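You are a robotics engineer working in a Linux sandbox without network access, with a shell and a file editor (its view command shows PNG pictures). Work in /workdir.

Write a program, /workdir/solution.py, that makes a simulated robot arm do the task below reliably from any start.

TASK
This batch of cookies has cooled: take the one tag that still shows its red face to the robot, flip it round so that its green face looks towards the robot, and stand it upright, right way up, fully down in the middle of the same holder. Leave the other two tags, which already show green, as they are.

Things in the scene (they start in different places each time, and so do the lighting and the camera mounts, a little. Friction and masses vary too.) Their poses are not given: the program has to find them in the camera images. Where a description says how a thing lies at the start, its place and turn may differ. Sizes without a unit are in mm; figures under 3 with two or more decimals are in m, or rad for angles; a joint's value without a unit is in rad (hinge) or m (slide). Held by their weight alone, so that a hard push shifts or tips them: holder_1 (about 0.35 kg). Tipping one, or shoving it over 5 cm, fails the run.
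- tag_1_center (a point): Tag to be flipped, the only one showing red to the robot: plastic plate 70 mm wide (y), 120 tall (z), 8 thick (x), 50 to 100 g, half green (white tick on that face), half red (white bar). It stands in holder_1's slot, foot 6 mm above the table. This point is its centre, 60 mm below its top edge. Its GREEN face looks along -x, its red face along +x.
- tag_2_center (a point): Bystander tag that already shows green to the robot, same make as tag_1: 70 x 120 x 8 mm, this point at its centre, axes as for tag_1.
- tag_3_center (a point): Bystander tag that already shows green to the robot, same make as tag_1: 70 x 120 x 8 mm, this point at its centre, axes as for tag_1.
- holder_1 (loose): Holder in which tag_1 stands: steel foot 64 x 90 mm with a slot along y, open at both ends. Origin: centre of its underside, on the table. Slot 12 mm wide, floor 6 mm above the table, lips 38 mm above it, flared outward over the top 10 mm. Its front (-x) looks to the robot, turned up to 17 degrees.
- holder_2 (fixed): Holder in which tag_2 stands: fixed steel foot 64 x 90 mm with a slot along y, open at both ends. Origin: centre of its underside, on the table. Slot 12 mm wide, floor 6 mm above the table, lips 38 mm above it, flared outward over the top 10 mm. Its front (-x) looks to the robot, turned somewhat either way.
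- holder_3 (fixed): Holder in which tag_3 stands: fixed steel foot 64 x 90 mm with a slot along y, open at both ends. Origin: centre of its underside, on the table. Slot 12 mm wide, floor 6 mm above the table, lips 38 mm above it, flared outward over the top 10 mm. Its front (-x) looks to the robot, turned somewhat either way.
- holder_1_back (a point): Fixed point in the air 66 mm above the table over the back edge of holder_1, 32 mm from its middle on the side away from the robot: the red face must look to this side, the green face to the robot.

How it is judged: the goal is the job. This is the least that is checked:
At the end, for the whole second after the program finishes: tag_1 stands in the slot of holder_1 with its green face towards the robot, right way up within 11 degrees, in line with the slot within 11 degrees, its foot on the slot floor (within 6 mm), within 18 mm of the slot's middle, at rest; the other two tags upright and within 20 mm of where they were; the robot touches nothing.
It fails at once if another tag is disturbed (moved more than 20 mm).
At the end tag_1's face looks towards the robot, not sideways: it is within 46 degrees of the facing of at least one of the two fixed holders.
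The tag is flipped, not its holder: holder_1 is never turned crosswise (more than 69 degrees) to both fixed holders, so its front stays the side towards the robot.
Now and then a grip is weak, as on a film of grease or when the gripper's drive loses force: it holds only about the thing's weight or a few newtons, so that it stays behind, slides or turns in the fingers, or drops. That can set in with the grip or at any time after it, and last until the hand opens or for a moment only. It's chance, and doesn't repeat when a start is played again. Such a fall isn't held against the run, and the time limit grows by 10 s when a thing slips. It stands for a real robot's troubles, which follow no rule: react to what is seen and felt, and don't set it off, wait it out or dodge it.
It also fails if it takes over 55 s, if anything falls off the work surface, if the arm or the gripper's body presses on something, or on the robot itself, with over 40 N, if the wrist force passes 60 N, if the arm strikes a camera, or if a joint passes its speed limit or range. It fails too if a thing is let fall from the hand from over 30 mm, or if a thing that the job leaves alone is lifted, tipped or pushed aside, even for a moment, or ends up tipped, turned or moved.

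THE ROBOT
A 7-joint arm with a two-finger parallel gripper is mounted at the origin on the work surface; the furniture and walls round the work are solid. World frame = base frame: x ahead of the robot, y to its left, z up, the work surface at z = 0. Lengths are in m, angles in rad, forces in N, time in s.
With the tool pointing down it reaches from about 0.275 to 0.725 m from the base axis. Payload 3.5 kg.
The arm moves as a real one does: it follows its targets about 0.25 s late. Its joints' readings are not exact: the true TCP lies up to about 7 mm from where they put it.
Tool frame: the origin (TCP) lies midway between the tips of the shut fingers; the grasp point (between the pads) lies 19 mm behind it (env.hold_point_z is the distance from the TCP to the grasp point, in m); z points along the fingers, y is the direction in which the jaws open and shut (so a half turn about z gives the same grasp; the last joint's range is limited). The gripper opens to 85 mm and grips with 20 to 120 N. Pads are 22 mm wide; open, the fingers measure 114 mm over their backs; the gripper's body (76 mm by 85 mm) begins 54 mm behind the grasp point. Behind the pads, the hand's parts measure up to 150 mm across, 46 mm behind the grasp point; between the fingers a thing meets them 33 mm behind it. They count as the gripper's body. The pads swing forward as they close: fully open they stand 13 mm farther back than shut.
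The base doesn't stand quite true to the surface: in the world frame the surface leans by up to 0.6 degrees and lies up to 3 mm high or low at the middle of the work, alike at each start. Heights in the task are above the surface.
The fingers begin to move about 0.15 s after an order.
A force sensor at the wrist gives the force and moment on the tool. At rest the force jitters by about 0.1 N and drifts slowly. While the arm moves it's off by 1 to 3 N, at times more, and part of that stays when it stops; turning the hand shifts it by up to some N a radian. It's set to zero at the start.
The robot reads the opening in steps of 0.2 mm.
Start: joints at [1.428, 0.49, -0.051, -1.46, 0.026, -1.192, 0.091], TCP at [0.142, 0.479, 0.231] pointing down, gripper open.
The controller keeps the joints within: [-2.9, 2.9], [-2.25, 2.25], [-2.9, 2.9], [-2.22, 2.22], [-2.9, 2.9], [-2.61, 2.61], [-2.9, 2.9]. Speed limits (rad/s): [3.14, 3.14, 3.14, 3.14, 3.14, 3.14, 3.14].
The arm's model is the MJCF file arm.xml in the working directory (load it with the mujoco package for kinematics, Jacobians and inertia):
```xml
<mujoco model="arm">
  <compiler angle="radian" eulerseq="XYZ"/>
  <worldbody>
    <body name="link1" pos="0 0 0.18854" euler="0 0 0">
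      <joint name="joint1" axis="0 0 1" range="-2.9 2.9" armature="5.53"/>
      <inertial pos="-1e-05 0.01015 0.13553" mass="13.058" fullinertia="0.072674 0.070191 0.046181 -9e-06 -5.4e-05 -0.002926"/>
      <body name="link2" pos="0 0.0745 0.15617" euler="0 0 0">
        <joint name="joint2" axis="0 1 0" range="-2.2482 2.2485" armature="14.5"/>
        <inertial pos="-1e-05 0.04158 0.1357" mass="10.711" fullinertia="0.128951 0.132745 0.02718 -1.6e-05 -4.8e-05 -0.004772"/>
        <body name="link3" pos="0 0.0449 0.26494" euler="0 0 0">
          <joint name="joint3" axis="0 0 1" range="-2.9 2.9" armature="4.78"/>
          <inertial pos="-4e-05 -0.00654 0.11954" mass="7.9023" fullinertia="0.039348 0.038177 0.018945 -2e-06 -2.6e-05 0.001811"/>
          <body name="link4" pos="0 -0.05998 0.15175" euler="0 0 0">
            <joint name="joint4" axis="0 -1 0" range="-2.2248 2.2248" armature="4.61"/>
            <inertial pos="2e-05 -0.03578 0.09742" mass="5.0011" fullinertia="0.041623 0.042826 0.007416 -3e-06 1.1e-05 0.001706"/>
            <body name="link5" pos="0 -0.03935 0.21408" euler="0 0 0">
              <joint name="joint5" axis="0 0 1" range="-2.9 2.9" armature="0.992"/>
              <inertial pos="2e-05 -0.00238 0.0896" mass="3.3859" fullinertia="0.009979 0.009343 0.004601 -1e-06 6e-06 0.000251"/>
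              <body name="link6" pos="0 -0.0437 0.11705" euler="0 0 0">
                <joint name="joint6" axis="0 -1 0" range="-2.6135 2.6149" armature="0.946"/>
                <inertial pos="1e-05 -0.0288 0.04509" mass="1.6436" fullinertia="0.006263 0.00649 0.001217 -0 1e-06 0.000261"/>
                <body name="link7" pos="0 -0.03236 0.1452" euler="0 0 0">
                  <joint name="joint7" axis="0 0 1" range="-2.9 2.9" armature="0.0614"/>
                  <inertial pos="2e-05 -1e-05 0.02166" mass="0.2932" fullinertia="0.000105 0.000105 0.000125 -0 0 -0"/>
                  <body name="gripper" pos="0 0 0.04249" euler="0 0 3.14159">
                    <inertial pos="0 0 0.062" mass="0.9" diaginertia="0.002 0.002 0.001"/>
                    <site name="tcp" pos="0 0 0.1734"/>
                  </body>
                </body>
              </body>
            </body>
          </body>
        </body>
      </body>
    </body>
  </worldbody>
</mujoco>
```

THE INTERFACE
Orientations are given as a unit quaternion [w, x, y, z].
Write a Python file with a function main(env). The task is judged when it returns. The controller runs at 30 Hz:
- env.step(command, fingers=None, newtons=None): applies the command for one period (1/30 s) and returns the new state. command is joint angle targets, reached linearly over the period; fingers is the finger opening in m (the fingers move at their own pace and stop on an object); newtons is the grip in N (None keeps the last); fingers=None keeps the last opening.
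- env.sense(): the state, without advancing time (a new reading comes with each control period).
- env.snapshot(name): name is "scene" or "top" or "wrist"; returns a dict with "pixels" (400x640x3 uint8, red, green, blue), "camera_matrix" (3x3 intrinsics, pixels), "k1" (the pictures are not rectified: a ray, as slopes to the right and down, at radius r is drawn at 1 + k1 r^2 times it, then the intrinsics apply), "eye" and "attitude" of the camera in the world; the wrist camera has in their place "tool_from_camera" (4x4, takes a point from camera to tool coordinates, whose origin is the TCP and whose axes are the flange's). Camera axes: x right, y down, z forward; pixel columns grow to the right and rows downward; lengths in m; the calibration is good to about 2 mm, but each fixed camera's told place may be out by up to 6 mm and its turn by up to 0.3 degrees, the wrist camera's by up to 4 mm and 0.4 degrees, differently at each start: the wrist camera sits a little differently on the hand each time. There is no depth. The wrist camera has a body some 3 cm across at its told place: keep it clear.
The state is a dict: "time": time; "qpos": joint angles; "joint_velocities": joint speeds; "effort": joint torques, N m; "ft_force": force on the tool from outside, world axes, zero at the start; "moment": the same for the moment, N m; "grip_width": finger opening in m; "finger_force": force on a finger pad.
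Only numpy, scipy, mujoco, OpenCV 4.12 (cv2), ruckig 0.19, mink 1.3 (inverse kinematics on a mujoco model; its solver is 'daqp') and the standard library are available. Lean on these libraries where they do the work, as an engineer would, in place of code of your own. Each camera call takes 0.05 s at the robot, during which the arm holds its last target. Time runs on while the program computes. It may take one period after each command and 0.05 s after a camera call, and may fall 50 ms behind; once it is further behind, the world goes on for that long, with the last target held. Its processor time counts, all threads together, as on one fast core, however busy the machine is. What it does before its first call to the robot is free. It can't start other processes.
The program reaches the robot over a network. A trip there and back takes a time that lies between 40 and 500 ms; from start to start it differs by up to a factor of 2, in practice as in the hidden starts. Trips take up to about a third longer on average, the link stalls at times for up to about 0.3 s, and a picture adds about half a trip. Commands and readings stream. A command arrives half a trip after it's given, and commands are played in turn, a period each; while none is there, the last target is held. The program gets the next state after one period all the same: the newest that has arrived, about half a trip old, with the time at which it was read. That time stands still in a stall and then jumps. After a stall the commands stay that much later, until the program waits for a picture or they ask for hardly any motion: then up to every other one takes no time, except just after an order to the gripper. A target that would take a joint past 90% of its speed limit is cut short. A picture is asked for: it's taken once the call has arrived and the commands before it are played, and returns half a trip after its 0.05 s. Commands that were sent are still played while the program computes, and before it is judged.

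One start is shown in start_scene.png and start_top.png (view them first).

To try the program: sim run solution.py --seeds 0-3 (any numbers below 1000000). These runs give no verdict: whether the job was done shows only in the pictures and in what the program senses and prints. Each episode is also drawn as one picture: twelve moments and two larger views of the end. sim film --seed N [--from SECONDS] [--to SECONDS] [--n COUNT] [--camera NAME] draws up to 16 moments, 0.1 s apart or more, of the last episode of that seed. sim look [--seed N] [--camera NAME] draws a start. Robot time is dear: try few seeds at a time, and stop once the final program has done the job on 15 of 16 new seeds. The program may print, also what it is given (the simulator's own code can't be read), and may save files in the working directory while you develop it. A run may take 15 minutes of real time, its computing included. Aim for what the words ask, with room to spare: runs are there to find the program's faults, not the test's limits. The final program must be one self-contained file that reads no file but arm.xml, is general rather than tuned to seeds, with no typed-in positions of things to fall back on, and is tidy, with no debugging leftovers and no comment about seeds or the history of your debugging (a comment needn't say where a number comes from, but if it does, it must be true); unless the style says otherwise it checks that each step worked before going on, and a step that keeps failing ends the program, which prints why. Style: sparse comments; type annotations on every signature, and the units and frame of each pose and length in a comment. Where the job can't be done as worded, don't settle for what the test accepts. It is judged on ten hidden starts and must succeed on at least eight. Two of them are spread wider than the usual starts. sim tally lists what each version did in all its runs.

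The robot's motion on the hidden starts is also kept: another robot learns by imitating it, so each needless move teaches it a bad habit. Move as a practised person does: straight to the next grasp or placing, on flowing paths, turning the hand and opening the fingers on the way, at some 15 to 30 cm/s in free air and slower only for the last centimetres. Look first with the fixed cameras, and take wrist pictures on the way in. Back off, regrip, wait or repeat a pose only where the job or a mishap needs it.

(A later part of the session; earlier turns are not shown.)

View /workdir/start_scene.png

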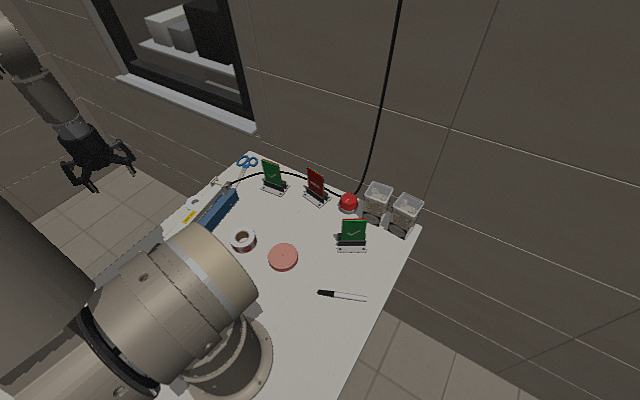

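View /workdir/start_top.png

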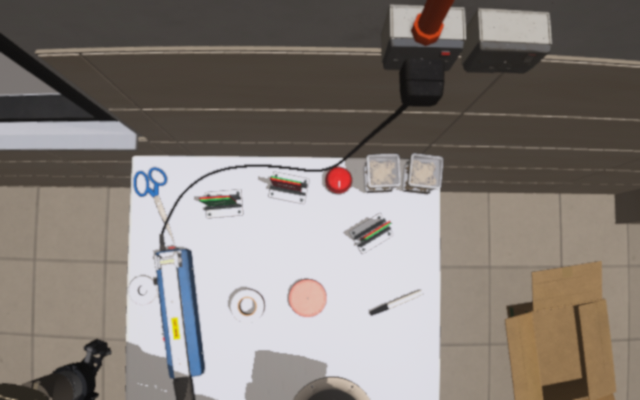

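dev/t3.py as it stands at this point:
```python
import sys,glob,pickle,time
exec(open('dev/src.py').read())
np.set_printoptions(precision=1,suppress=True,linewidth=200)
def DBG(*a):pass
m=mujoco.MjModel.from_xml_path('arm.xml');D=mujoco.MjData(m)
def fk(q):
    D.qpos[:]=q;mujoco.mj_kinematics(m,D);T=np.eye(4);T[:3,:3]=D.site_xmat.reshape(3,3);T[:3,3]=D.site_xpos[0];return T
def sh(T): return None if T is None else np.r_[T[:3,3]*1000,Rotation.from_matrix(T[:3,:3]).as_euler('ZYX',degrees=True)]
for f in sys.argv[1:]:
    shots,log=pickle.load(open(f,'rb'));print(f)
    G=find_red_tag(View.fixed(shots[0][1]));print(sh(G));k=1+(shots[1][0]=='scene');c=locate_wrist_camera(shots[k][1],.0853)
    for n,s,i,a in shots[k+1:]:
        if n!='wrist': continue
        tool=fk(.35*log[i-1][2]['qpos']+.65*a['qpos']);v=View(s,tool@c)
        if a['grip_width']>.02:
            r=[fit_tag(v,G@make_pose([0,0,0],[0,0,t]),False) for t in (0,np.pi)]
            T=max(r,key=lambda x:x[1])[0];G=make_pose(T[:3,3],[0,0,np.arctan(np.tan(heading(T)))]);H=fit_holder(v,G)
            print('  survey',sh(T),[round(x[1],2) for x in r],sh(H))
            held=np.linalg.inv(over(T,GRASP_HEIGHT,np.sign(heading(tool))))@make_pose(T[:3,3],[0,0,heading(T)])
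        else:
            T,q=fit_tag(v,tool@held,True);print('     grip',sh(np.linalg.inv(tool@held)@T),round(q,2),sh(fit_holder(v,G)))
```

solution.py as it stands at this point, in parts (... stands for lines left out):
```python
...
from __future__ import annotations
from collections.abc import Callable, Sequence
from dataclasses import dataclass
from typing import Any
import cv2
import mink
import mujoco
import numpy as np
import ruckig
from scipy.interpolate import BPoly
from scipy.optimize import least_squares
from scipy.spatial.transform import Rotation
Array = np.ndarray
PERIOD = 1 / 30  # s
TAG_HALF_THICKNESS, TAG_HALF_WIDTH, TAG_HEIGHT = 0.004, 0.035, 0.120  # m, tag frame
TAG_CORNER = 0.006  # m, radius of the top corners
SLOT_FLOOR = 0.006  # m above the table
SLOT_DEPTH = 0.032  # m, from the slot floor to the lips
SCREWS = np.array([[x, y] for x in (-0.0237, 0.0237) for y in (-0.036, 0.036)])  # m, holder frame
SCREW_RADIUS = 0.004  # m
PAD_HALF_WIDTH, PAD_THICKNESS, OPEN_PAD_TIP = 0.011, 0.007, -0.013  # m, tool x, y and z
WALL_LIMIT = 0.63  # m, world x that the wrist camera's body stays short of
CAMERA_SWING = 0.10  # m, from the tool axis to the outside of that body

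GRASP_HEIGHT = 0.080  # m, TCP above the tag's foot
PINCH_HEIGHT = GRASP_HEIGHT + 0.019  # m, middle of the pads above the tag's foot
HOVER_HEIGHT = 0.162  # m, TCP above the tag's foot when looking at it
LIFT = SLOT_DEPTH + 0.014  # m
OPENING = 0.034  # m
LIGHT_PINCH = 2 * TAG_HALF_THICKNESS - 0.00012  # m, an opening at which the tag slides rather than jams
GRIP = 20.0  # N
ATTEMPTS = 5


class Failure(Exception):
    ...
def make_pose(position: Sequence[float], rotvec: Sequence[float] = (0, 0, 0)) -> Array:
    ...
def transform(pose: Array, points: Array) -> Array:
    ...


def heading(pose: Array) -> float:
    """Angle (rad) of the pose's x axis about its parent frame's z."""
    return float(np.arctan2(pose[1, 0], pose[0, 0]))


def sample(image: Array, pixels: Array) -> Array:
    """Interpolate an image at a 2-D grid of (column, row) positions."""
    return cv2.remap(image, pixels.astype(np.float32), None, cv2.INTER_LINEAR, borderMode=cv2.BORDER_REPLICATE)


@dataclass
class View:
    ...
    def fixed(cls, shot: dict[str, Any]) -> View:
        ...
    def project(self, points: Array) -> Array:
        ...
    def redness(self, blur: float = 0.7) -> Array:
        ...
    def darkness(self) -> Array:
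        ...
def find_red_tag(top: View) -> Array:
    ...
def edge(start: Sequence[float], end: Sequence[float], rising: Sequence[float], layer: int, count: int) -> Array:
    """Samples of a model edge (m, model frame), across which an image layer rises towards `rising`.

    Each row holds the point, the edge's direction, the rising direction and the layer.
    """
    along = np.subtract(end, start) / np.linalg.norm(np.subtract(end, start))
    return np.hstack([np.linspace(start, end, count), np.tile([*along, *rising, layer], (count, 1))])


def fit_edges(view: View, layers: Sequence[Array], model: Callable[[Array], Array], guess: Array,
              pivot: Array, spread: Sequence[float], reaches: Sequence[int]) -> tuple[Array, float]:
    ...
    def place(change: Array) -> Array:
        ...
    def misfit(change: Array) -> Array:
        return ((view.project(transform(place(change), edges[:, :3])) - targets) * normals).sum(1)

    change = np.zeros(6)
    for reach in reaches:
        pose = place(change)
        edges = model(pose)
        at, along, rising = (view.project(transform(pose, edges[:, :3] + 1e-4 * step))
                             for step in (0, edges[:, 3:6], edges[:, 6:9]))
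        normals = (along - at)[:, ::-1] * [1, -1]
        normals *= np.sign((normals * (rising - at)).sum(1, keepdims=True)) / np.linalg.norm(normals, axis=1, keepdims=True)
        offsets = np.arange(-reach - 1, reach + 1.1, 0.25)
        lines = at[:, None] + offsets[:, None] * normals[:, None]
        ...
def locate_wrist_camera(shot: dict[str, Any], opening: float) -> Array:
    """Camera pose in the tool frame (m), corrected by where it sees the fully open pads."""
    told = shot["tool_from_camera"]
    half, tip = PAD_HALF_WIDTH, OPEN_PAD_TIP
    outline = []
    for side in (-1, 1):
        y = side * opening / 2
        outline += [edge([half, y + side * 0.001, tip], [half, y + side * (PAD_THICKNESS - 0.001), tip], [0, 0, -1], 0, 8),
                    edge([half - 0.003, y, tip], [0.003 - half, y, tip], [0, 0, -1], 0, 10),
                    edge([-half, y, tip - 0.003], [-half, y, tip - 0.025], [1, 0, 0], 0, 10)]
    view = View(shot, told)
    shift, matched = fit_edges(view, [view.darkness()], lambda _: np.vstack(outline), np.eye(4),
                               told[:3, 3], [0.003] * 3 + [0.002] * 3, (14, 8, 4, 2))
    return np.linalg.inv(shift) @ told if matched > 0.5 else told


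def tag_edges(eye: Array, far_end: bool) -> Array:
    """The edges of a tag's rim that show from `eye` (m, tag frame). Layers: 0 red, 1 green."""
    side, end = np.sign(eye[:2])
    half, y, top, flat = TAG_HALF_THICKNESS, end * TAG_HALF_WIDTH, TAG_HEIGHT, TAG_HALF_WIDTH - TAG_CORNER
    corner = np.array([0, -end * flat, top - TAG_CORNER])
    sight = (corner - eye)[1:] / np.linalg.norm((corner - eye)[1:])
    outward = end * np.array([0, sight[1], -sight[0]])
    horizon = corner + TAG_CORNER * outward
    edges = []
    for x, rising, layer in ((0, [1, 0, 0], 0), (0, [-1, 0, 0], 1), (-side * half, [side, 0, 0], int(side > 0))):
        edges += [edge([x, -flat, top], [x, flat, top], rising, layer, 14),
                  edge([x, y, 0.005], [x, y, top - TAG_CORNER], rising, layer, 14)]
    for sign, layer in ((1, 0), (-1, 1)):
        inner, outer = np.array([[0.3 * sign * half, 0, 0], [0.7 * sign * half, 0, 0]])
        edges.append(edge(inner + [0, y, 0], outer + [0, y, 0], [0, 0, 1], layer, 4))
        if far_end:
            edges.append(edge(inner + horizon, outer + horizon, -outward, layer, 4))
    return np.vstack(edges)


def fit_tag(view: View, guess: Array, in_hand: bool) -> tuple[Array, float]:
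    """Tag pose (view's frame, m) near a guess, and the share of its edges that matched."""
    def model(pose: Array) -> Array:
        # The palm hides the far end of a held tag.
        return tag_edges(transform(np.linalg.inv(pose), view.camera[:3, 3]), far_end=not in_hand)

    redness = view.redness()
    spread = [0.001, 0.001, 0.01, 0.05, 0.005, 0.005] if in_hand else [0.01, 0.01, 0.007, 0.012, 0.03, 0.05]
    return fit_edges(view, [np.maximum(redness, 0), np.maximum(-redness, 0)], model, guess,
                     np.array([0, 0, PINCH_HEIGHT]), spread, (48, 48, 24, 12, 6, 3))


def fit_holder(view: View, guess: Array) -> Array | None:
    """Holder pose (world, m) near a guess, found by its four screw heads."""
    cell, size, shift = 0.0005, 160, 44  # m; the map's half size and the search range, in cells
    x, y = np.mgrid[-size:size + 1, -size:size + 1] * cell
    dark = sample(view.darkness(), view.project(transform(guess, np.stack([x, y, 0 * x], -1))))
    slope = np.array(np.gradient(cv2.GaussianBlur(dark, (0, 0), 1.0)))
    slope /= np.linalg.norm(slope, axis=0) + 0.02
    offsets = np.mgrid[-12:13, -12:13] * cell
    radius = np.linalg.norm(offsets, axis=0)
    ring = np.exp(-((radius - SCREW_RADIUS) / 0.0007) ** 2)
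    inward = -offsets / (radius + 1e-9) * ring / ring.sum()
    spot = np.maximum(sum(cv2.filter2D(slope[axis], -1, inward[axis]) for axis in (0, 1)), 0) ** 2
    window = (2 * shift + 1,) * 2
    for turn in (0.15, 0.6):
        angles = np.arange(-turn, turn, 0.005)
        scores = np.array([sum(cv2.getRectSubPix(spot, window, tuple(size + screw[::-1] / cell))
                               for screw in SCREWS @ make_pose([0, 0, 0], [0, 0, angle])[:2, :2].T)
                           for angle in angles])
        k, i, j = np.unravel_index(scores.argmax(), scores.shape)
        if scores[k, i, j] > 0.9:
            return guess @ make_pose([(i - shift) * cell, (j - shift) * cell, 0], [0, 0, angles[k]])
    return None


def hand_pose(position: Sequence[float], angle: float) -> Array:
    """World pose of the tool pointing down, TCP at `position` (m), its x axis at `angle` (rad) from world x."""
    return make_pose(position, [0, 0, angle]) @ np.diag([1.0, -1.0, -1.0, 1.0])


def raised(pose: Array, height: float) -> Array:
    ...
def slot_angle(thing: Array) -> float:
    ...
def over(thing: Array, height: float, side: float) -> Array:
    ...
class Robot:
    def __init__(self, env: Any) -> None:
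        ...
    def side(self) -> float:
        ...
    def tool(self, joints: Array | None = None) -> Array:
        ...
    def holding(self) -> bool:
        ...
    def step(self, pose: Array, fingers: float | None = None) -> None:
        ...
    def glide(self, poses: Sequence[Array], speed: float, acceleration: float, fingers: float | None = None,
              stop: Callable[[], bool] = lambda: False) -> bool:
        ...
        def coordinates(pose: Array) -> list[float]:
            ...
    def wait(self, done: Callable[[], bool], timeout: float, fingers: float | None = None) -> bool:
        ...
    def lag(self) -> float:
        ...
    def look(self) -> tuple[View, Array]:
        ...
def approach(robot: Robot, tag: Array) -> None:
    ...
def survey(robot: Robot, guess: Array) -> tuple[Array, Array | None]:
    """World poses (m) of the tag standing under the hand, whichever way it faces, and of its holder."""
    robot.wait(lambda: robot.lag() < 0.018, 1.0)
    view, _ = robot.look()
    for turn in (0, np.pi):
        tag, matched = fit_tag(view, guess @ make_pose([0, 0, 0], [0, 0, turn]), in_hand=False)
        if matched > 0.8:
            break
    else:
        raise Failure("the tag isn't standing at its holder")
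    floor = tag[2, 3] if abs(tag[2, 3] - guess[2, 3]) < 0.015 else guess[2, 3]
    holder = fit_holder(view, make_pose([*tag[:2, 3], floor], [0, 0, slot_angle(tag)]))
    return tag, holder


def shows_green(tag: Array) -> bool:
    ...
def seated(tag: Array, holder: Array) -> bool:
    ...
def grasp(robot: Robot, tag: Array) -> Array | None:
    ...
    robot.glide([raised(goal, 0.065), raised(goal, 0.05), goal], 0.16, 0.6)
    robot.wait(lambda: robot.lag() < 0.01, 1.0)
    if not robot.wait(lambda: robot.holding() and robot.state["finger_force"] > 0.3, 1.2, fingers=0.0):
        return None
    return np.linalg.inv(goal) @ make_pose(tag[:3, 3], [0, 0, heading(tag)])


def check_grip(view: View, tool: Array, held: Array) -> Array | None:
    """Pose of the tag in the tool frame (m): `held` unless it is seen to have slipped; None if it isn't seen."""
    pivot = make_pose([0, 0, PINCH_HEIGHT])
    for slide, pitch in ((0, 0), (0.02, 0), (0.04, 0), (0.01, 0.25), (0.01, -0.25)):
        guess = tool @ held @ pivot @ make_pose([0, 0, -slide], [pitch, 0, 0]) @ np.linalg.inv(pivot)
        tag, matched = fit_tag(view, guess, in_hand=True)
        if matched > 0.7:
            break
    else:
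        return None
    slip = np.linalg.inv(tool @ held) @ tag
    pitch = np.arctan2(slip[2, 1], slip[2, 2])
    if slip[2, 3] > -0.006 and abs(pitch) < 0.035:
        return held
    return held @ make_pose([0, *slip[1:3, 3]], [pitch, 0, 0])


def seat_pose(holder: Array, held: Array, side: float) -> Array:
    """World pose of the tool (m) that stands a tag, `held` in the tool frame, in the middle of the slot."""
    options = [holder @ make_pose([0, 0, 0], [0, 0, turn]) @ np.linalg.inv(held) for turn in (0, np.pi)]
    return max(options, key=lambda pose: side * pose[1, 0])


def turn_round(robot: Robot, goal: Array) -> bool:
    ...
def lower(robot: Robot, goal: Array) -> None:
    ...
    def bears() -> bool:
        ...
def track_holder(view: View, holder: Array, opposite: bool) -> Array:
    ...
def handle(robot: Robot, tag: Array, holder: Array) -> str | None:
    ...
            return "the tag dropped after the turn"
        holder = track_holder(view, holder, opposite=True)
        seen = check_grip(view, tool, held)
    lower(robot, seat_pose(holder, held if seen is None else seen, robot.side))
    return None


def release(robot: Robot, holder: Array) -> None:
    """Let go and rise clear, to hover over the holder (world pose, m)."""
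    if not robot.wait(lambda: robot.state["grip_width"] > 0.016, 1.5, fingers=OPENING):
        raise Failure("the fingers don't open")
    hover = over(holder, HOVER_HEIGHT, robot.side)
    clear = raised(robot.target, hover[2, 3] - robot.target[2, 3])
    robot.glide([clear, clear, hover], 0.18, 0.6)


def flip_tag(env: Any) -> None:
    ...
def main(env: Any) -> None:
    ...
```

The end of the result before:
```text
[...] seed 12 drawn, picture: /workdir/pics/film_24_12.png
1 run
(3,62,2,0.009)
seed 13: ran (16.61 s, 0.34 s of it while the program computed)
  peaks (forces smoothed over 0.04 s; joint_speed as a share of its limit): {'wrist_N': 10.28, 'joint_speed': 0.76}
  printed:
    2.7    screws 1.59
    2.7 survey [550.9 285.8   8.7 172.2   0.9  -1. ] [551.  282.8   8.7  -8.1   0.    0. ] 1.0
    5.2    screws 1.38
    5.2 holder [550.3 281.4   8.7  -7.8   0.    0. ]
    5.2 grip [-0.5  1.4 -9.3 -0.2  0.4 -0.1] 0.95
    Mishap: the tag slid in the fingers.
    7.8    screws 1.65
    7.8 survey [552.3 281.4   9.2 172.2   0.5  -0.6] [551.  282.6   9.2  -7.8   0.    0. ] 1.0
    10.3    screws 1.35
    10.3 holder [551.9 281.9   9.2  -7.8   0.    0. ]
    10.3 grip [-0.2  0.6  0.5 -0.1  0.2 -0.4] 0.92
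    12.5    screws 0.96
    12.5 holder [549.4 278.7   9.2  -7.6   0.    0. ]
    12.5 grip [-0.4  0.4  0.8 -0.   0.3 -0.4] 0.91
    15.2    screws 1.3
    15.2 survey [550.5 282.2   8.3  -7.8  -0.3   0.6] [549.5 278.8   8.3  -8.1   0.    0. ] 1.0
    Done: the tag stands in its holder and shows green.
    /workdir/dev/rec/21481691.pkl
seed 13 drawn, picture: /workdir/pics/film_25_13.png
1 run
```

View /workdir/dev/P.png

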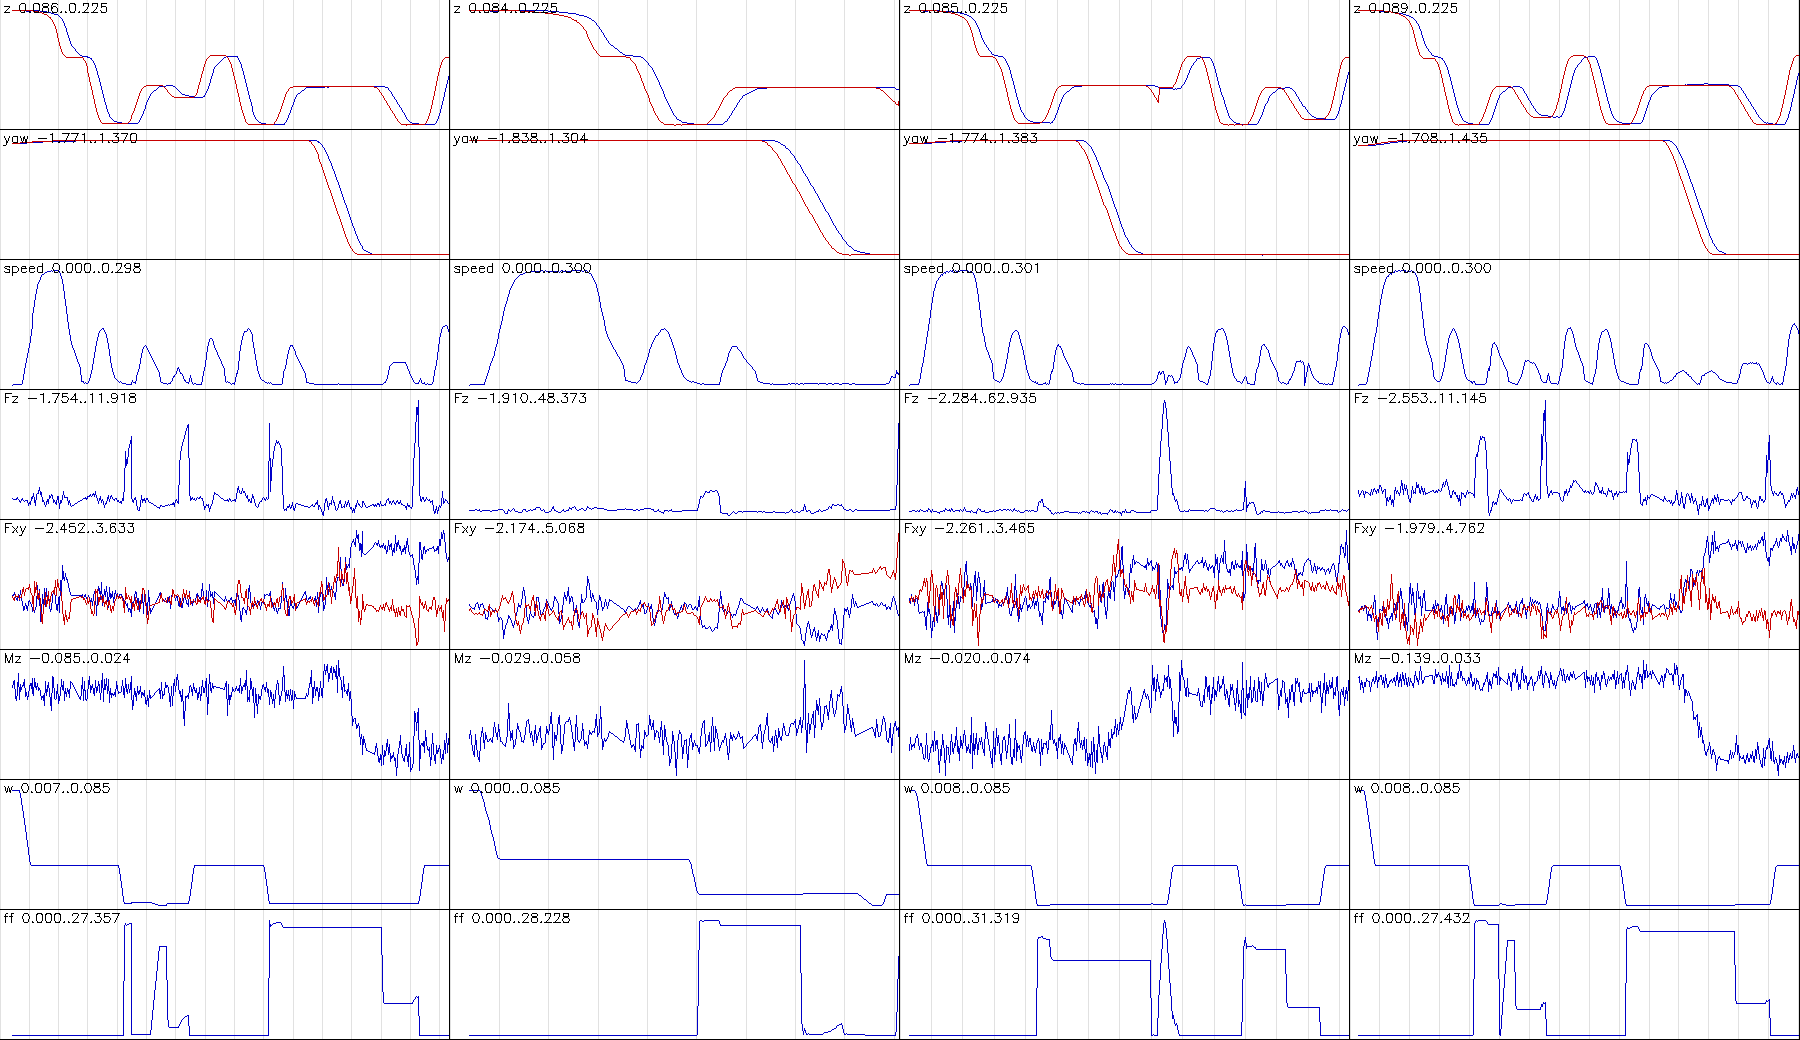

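```bash
cd /workdir; python - <<'E'
import pickle,cv2,numpy as np
a,_=pickle.load(open('dev/rec/21481691.pkl','rb'));b,_=pickle.load(open('dev/rec/21480212.pkl','rb'))
L=[a[5],a[6],a[7],b[5]]
cv2.imwrite('dev/W.png',np.hstack([cv2.resize(s[1]['pixels'][90:,230:450],None,fx=2.2,fy=2.2) for s in [a[4],a[5],a[6],b[5]]])[...,::-1])
E
```

View /workdir/dev/W.png

View /workdir/pics/film_25_13.png

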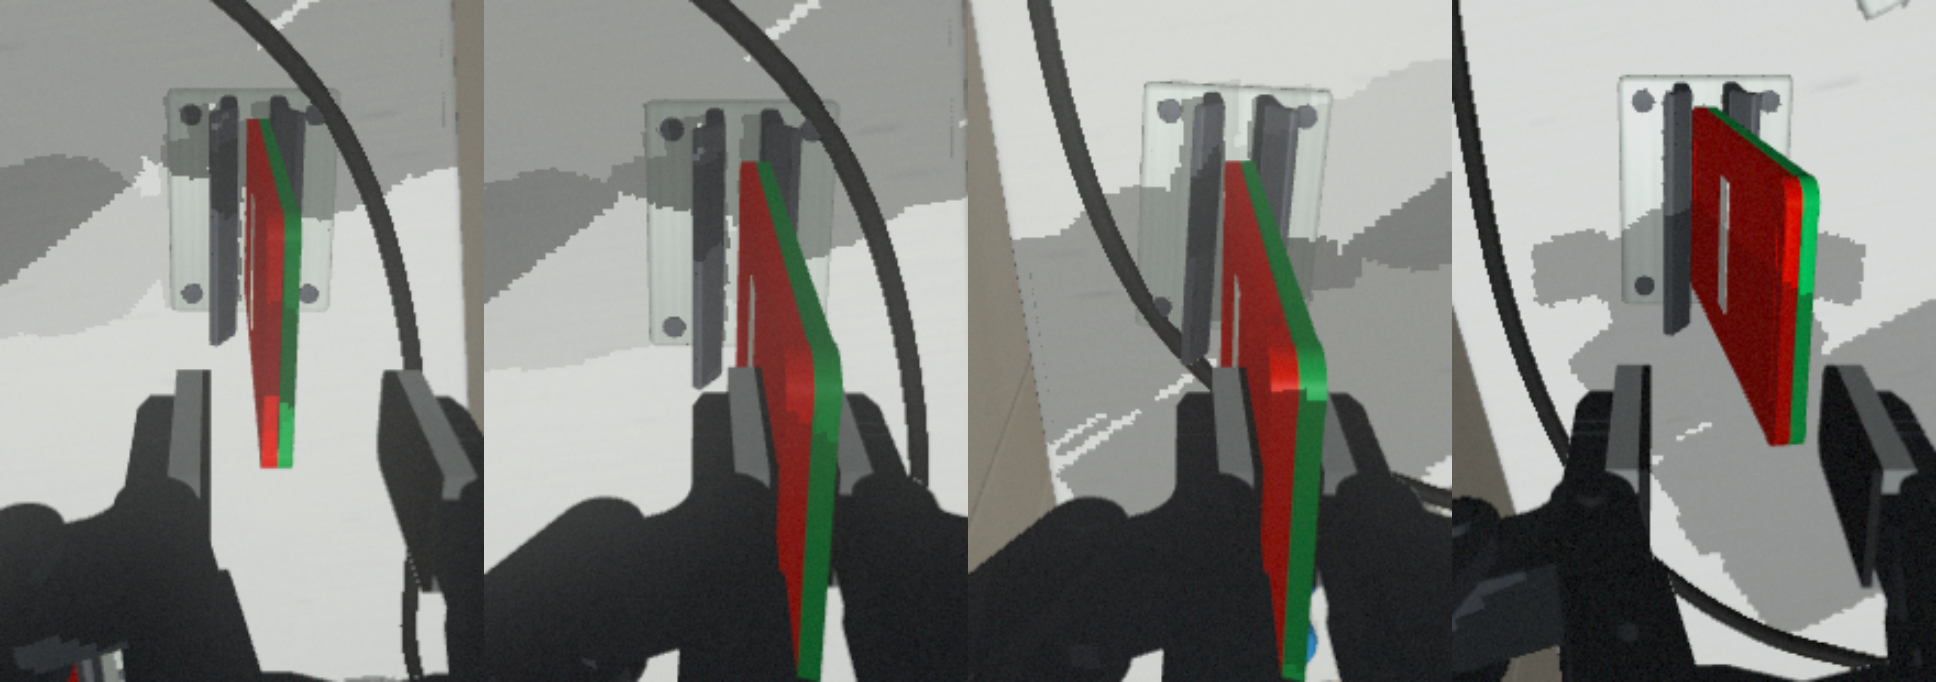

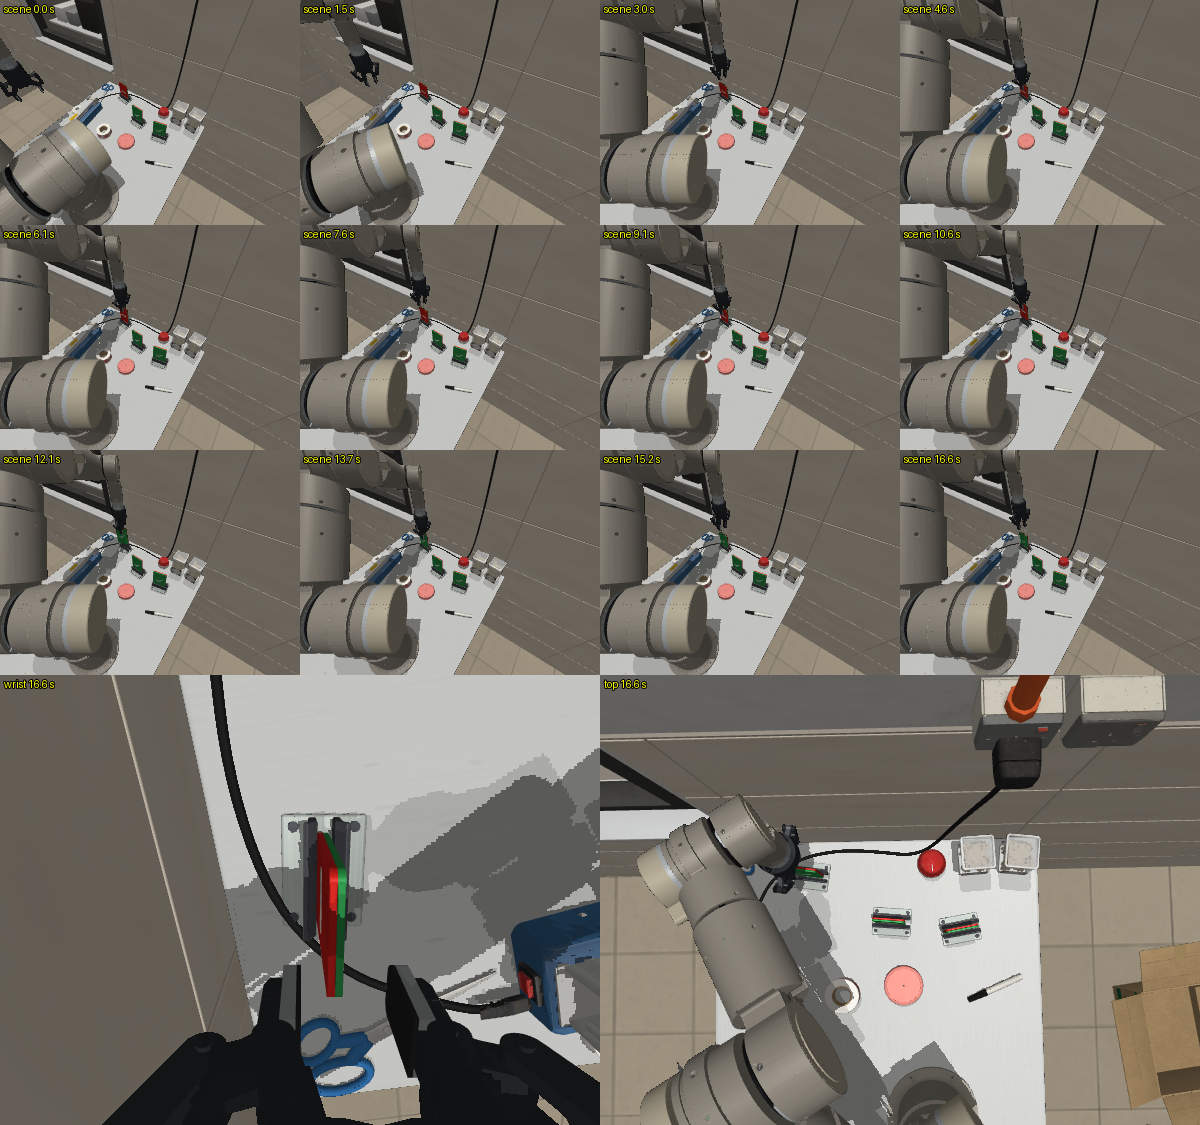

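```bash
cd /workdir; cat > dev/t4.py <<'E'
import sys;sys.argv=['x'];exec(open('dev/t3.py').read())
shots,log=pickle.load(open('dev/rec/21480212.pkl','rb'));c=locate_wrist_camera(shots[1][1],.0853)
n,s,i,a=shots[5];tool=fk(.35*log[i-1][2]['qpos']+.65*a['qpos']);v=View(s,tool@c)
G=make_pose([.523,.162,.0067],[0,0,-.19]);ims=[]
for lean in (0,-.15):
    T,q=fit_tag(v,G@make_pose([0,0,0],[0,lean,0]),False);print(sh(T),q)
    im=cv2.resize(s['pixels'],None,fx=4,fy=4,interpolation=cv2.INTER_NEAREST)
    for p in v.project(transform(T,tag_edges(transform(np.linalg.inv(T),v.camera[:3,3]),True)[:,:3])): cv2.circle(im,((p+.5)*4).astype(int),2,(255,255,0),-1)
    ims.append(im[440:1240,1150:1700])
cv2.imwrite('dev/W.png',np.hstack(ims)[...,::-1])
E
python dev/t4.py
```

View /workdir/dev/W.png

```text
[518.6 168.    4.9 -11.6  -5.2   2.8] 0.99
[523.7 162.2   8.5 -11.3  -7.9   1.1] 0.97
```

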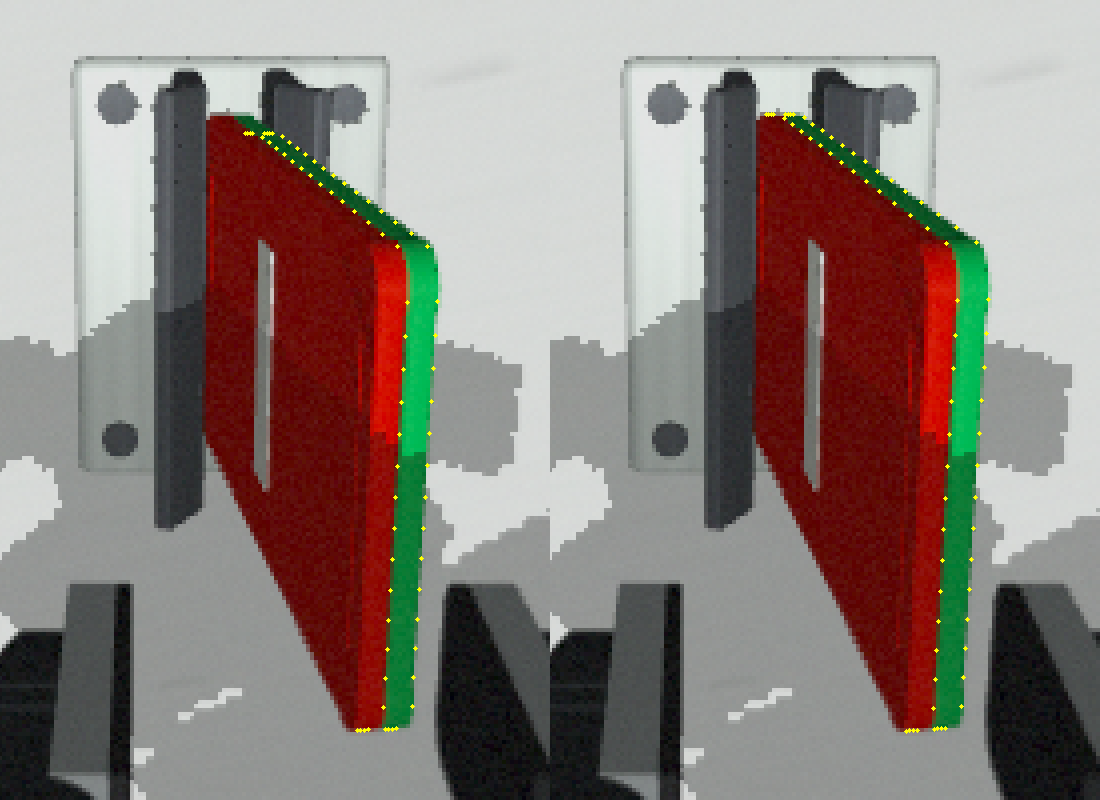

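```bash
cd /workdir; python - <<'E'
s=open('dev/src.py').read()
def rep(a,b,new):
    global s
    i=s.index(a);j=s.index(b) if b else len(s);s=s[:i]+new+s[j:]
rep("        normals = (along - at)","        offsets = np.arange(-reach",'''        normals = unit((along - at)[:, ::-1] * [1, -1])
        rising = unit(rising - at)
''')
s=s.replace("offsets[:, None] * normals[:, None]","offsets[:, None] * rising[:, None]")
s=s.replace("def sample(",'''def unit(vectors: Array) -> Array:
    return vectors / np.linalg.norm(vectors, axis=-1, keepdims=True)


def sample(''',1)
s=s.replace("np.subtract(end, start) / np.linalg.norm(np.subtract(end, start))","unit(np.subtract(end, start))").replace("(corner - eye)[1:] / np.linalg.norm((corner - eye)[1:])","unit((corner - eye)[1:])")
s=s.replace("[0.003 - half, y, tip], [0, 0, -1]","[0.003 - half, y, tip], [0, side, 0]").replace("tip - 0.025], [1, 0, 0]","tip - 0.025], [0, side, 0]")
s=s.replace("0.012, 0.03, 0.05]","0.012, 0.06, 0.05]")
s=s.replace("def fit_holder(view: View, guess: Array) -> Array | None:\n    \"\"\"Holder pose (world, m) near a guess,","def fit_holder(view: View, guess: Array, distance: float, turn: float) -> Array | None:\n    \"\"\"Holder pose (world, m) within `distance` (m) and `turn` (rad) of a guess,")
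s=s.replace("    cell, size, shift = 0.0005, 160, 44  # m; the map's half size and the search range, in cells\n","    cell = 0.0005  # m\n    size, shift = 160, round(distance / cell)\n")
rep("    for turn in (0.15, 0.6):","def hand_pose",'''    angles = np.arange(-turn, turn, 0.005)
    scores = np.array([sum(cv2.getRectSubPix(spot, window, tuple(size + screw[::-1] / cell))
                           for screw in SCREWS @ make_pose([0, 0, 0], [0, 0, angle])[:2, :2].T) for angle in angles])
    k, i, j = np.unravel_index(scores.argmax(), scores.shape)
    DBG('   screws', float(scores[k, i, j]))
    if scores[k, i, j] < 0.9:
        return None
    return guess @ make_pose([(i - shift) * cell, (j - shift) * cell, 0], [0, 0, angles[k]])


''')
s=s.replace("[0, 0, slot_angle(tag)]))\n    DBG","[0, 0, slot_angle(tag)]), 0.025, 0.15)\n    DBG")
rep("def grasp","def check_grip",'''def grasp(robot: Robot, tag: Array, holder: Array) -> Array | None:
    """Pinch the top of a tag in its holder (world poses, m); its pose in the tool frame (m), or None if missed."""
    along = transform(np.linalg.inv(holder), tag[:3, 3])[1]
    # The pads stand a leaning tag upright, so they close over the middle of the slot.
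    upright = make_pose([*transform(holder, np.array([0, along, 0]))[:2], tag[2, 3]], [0, 0, heading(tag)])
    lean = abs(transform(np.linalg.inv(upright) @ tag, np.array([0, 0, TAG_HEIGHT]))[0])
    goal = over(upright, GRASP_HEIGHT, robot.side)
    robot.glide([raised(goal, 0.065), raised(goal, 0.05), goal], 0.16, 0.6,
                fingers=max(OPENING, 2 * lean + 0.024))
    robot.wait(lambda: robot.lag() < 0.01, 1.0)
    if not robot.wait(lambda: robot.holding() and robot.state["finger_force"] > 0.3, 1.2, fingers=0.0):
        return None
    return np.linalg.inv(goal) @ upright


''')
rep("def check_grip","def seat_pose",'''def check_grip(view: View, tool: Array, held: Array) -> tuple[Array, bool]:
    """Best estimate of the tag's pose in the tool frame (m), and whether it is seen to be still as `held`."""
    pivot = make_pose([0, 0, PINCH_HEIGHT])
    for slide, pitch in ((0, 0), (0.02, 0), (0.04, 0), (0.01, 0.25), (0.01, -0.25)):
        guess = tool @ held @ pivot @ make_pose([0, 0, -slide], [pitch, 0, 0]) @ np.linalg.inv(pivot)
        tag, matched = fit_tag(view, guess, in_hand=True)
        DBG('grip', np.linalg.inv(tool @ held) @ tag, matched)
        if matched > 0.7:
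            break
    else:
        return held, False
    slip = np.linalg.inv(tool @ held) @ tag
    pitch = np.arctan2(slip[2, 1], slip[2, 2])
    if slip[2, 3] > -0.006 and abs(pitch) < 0.04:
        return held, True
    return held @ make_pose([0, *slip[1:3, 3]], [pitch, 0, 0]), False


''')
rep("def lower","def release",'''def lower(robot: Robot, seat: Array, firm: bool) -> None:
    """Lower the tag into the slot, the tool to `seat` (world, m); creep unless the grip is known to be `firm`.

    It stops early if the tag bears on something or leaves the fingers, which would then land on its top edge.
    """
    free = robot.state["ft_force"][2]

    def upset() -> bool:
        return robot.state["ft_force"][2] - free > (8.0 if firm else 5.0) or robot.state["finger_force"] < 0.05

    goal = raised(seat, SEAT_GAP)
    height = robot.target[2, 3] - goal[2, 3]
    path = [raised(goal, 0.9 * height), raised(goal, 0.7 * height), goal]
    if robot.glide(path, 0.06 if firm else 0.01, 0.3, fingers=LIGHT_PINCH, stop=upset):
        robot.wait(lambda: robot.lag() < 0.004 or upset(), 1.0)
    else:
        robot.step(robot.tool())


def inspect(robot: Robot, held: Array, holder: Array) -> tuple[Array, bool, Array]:
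    """Look at the lifted tag: its pose in the tool frame (m), whether it sits firm, and the holder's world pose (m)."""
    robot.wait(lambda: robot.lag() < 0.011, 1.0)
    view, tool = robot.look()
    held, firm = check_grip(view, tool, held)
    # A tag that slips may drag the holder.
    seen = fit_holder(view, holder, 0.008, 0.08) if firm else fit_holder(view, holder, 0.02, 0.5)
    DBG('holder', seen)
    return held, firm, holder if seen is None else seen


def handle(robot: Robot, tag: Array, holder: Array) -> str | None:
    """Lift the tag, flip it if it shows red and seat it (world poses, m); says what went wrong, if anything."""
    held = grasp(robot, tag, holder)
    if held is None:
        return "the fingers missed the tag"
    robot.glide([raised(robot.target, LIFT)], 0.12, 0.4)
    held, firm, holder = inspect(robot, held, holder)
    if not robot.holding():
        return "the tag stayed behind"
    if firm and not shows_green(tag):
        if not turn_round(robot, raised(seat_pose(holder, held, -robot.side), LIFT)):
            return "the tag dropped during the turn"
        held, firm, seen = inspect(robot, held, holder)
        if not robot.holding():
            return "the tag dropped after the turn"
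        # The two looks are from opposite sides, so their mean is free of the camera's own error.
        change = np.linalg.inv(holder) @ seen
        holder = holder @ make_pose(change[:3, 3] / 2, [0, 0, heading(change) / 2]) if firm else seen
    lower(robot, seat_pose(holder, held, robot.side), firm)
    return None if firm else "the tag slid in the fingers"


''')
s=s.replace("OPENING = 0.034","SEAT_GAP = 0.0007  # m, takes off the load that the closing pads put on the slot floor\nOPENING = 0.034")
s=s.replace('robot.state["grip_width"] > 0.016','robot.state["grip_width"] > 0.012')
open('dev/src.py','w').write(s)
s=open('dev/t3.py').read().replace("fit_holder(v,G)","fit_holder(v,G,.025,.15)")
open('dev/t3.py','w').write(s)
E
python dev/t4.py; OMP_NUM_THREADS=1 python dev/t3.py dev/old/2144[09]*.pkl dev/old/21451*.pkl dev/rec/*.pkl | cut -c1-115
```

```text
[523.4 162.3   8.6 -11.1  -7.7   1.2] 0.97
[523.4 162.4   8.5 -11.2  -7.7   1.2] 0.96
dev/old/21440569.pkl
[492.5 242.7   6.  163.6   0.    0. ]
  survey [490.6 251.4   8.7 164.7   0.4  -0.7] [1.0, 0.53] [491.  249.2   8.7 -16.5   0.    0. ]
     grip [ 0.2  0.8  3.5 -0.1 -0.1 -0.2] 0.9 [489.3 248.6   8.7 -15.3   0.    0. ]
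     grip [-0.   0.9  3.3 -0.1  0.  -0.2] 0.9 [488.9 247.2   8.7 -15.    0.    0. ]
  survey [490.4 249.1   4.8 -14.2  -1.    0.7] [1.0, 0.43] [489.  247.9   4.8 -15.4   0.    0. ]
dev/old/21440632.pkl
[ 465.2  110.8    6.  -165.5    0.     0. ]
  survey [ 472.5  110.2    7.1 -165.     1.1   -0.2] [1.0, 0.46] [471.6 113.6   7.1  15.8   0.    0. ]
     grip [ 0.1  1.3  1.6 -0.  -0.1  0.2] 0.93 [470.7 112.8   7.1  15.2   0.    0. ]
     grip [-0.3  1.1  2.  -0.   0.1  0.2] 0.93 [470.8 110.7   7.1  16.1   0.    0. ]
  survey [470.  112.9   4.6  15.9  -0.4   0.3] [1.0, 0.43] [470.5 111.    4.6  15.6   0.    0. ]
dev/old/21440663.pkl
[ 468.2  108.1    6.  -177.4    0.     0. ]
  survey [ 471.5  119.1    7.6 -177.4    0.8   -0.5] [1.0, 0.45] [472.1 116.7   7.6   2.9   0.    0. ]
     grip [ 0.3  1.5  2.1 -0.1 -0.1  0.1] 0.91 [470.6 116.6   7.6   2.6   0.    0. ]
     grip [ 0.1  1.4  2.5 -0.1  0.   0.1] 0.9 [470.2 114.1   7.6   3.8   0.    0. ]
  survey [470.6 117.3   4.8   3.5  -1.6   0.8] [1.0, 0.41] [470.2 115.3   4.8   3.3   0.    0. ]
dev/old/21440777.pkl
[ 477.2 -188.5    6.   167.9    0.     0. ]
  survey [ 478.4 -190.9    4.9  167.2    1.2   -0.4] [1.0, 0.49] [ 478.8 -189.5    4.9  -13.9    0.     0. ]
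     grip [-0.2  1.3  3.8 -0.2  0.2 -0.1] 0.9 [ 478.2 -189.9    4.9  -13.1    0.     0. ]
     grip [-0.7  1.9  3.3 -0.1  0.3  0.2] 0.88 [ 476.7 -187.5    4.9  -12.8    0.     0. ]
  survey [ 476.4 -186.3    5.3  -13.7   -0.3    0.5] [1.0, 0.42] [ 477.1 -187.5    5.3  -12.8    0.     0. ]
dev/old/21449125.pkl
[428.9 139.3   6.  172.    0.    0. ]
  survey [433.7 146.9   7.  172.5   1.   -0.7] [1.0, 0.44] [432.7 143.    7.   -7.2   0.    0. ]
     grip [ 0.1  1.5  2.3 -0.2  0.1 -0.2] 0.89 [432.1 142.6   7.   -7.2   0.    0. ]
     grip [ -0.3   1.1 -17.6  -0.2   0.2  -0.1] 0.93 None
  survey [426.2 136.2   0.3  -7.8   1.1   1.6] [0.87, 0.4] [434.3 151.2   0.3  -6.6   0.    0. ]
     grip [-0.9  0.  -2.3 -0.1 -0.1  0.5] 0.95 [430.7 150.7   0.3  -7.5   0.    0. ]
dev/old/21451907.pkl
[496.8 181.6   6.  171.5   0.    0. ]
  survey [499.6 186.8   7.  172.2   1.   -0.5] [1.0, 0.49] [499.8 187.8   7.   -9.    0.    0. ]
     grip [-0.6  0.  -0.8 -0.   0.3 -0.6] 0.93 [498.6 187.    7.   -7.8   0.    0. ]
  survey [502.4 178.2   7.3 171.4   1.2  -0.3] [0.54, 1.0] [503.4 188.2   7.3  -8.9   0.    0. ]
     grip [-0.6  1.  -1.7 -0.   0.3  0. ] 0.93 [499.9 188.2   7.3  -7.5   0.    0. ]
dev/rec/21477447.pkl
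[407.3 244.    6.  167.    0.    0. ]
  survey [409.  249.9   8.  167.5   0.6  -0.6] [1.0, 0.49] [408.4 246.9   8.  -11.9   0.    0. ]
     grip [  2.    1.8 -28.7  -0.   -0.4   0.4] 0.86 [408.3 246.4   8.  -11.3   0.    0. ]
  survey [406.7 245.9   6.6 168.2   1.8  -0.2] [0.36, 1.0] [407.8 246.2   6.6 -11.8   0.    0. ]
     grip [ 0.   1.5  2.7 -0.1  0.1 -0.1] 0.9 [406.2 246.    6.6 -11.8   0.    0. ]
     grip [-0.1  1.5  2.8 -0.1  0.2 -0.1] 0.91 [405.9 247.1   6.6 -10.7   0.    0. ]
  survey [407.2 249.9   3.2 -11.2  -0.8   0.7] [1.0, 0.42] [406.2 247.5   3.2 -11.8   0.    0. ]
dev/rec/21478718.pkl
[415.4 -66.1   6.  164.    0.    0. ]
  survey [429.2 -66.1   5.  164.7   1.5  -0.3] [1.0, 0.42] [430.5 -61.3   5.  -15.6   0.    0. ]
     grip [ 0.2  2.7  4.  -0.1  0.2  0.3] 0.88 [429.9 -61.6   5.  -15.    0.    0. ]
     grip [ -1.3   2.2 -19.    0.2   0.7   0.9] 0.99 [428.1 -58.5   5.  -15.    0.    0. ]
dev/rec/21480212.pkl
[520.9 158.5   6.  168.7   0.    0. ]
  survey [523.8 161.5   6.6 169.2   0.6  -0.6] [1.0, 0.45] [524.7 163.4   6.6 -10.8   0.    0. ]
     grip [ 0.   0.8  2.1 -0.2  0.  -0.3] 0.91 [523.1 163.2   6.6 -10.8   0.    0. ]
     grip [-0.1  0.7  2.5 -0.2  0.  -0.3] 0.9 [522.8 161.7   6.6 -10.8   0.    0. ]
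  survey [523.3 162.5   8.4 -11.2  -7.6   1.2] [0.96, 0.37] [522.6 161.6   8.4 -10.6   0.    0. ]
     grip [-1.1 -3.9 -6.8 -0.1 -0.4 -0.2] 0.96 [515.6 162.4   8.4 -11.2   0.    0. ]
  survey [516.5 167.1   6.3 -10.8  -0.6   0.8] [1.0, 0.4] [516.1 162.6   6.3 -11.4   0.    0. ]
dev/rec/21481691.pkl
[552.  279.5   6.  172.1   0.    0. ]
  survey [551.  285.7   8.6 172.2   0.9  -1. ] [1.0, 0.46] [551.1 282.7   8.6  -8.1   0.    0. ]
     grip [-0.5  1.5 -9.3 -0.2  0.4 -0. ] 0.93 [550.4 281.8   8.6  -7.5   0.    0. ]
  survey [552.3 281.4   9.2 172.2   0.5  -0.6] [0.44, 1.0] [550.9 282.6   9.2  -7.8   0.    0. ]
     grip [-0.2  0.6  0.5 -0.1  0.2 -0.4] 0.92 [551.8 282.    9.2  -7.8   0.    0. ]
     grip [-0.4  0.5  0.7 -0.   0.3 -0.4] 0.91 [549.4 278.8   9.2  -7.5   0.    0. ]
  survey [550.5 282.1   8.2  -7.8  -0.3   0.5] [1.0, 0.42] [549.6 279.2   8.2  -7.8   0.    0. ]
```

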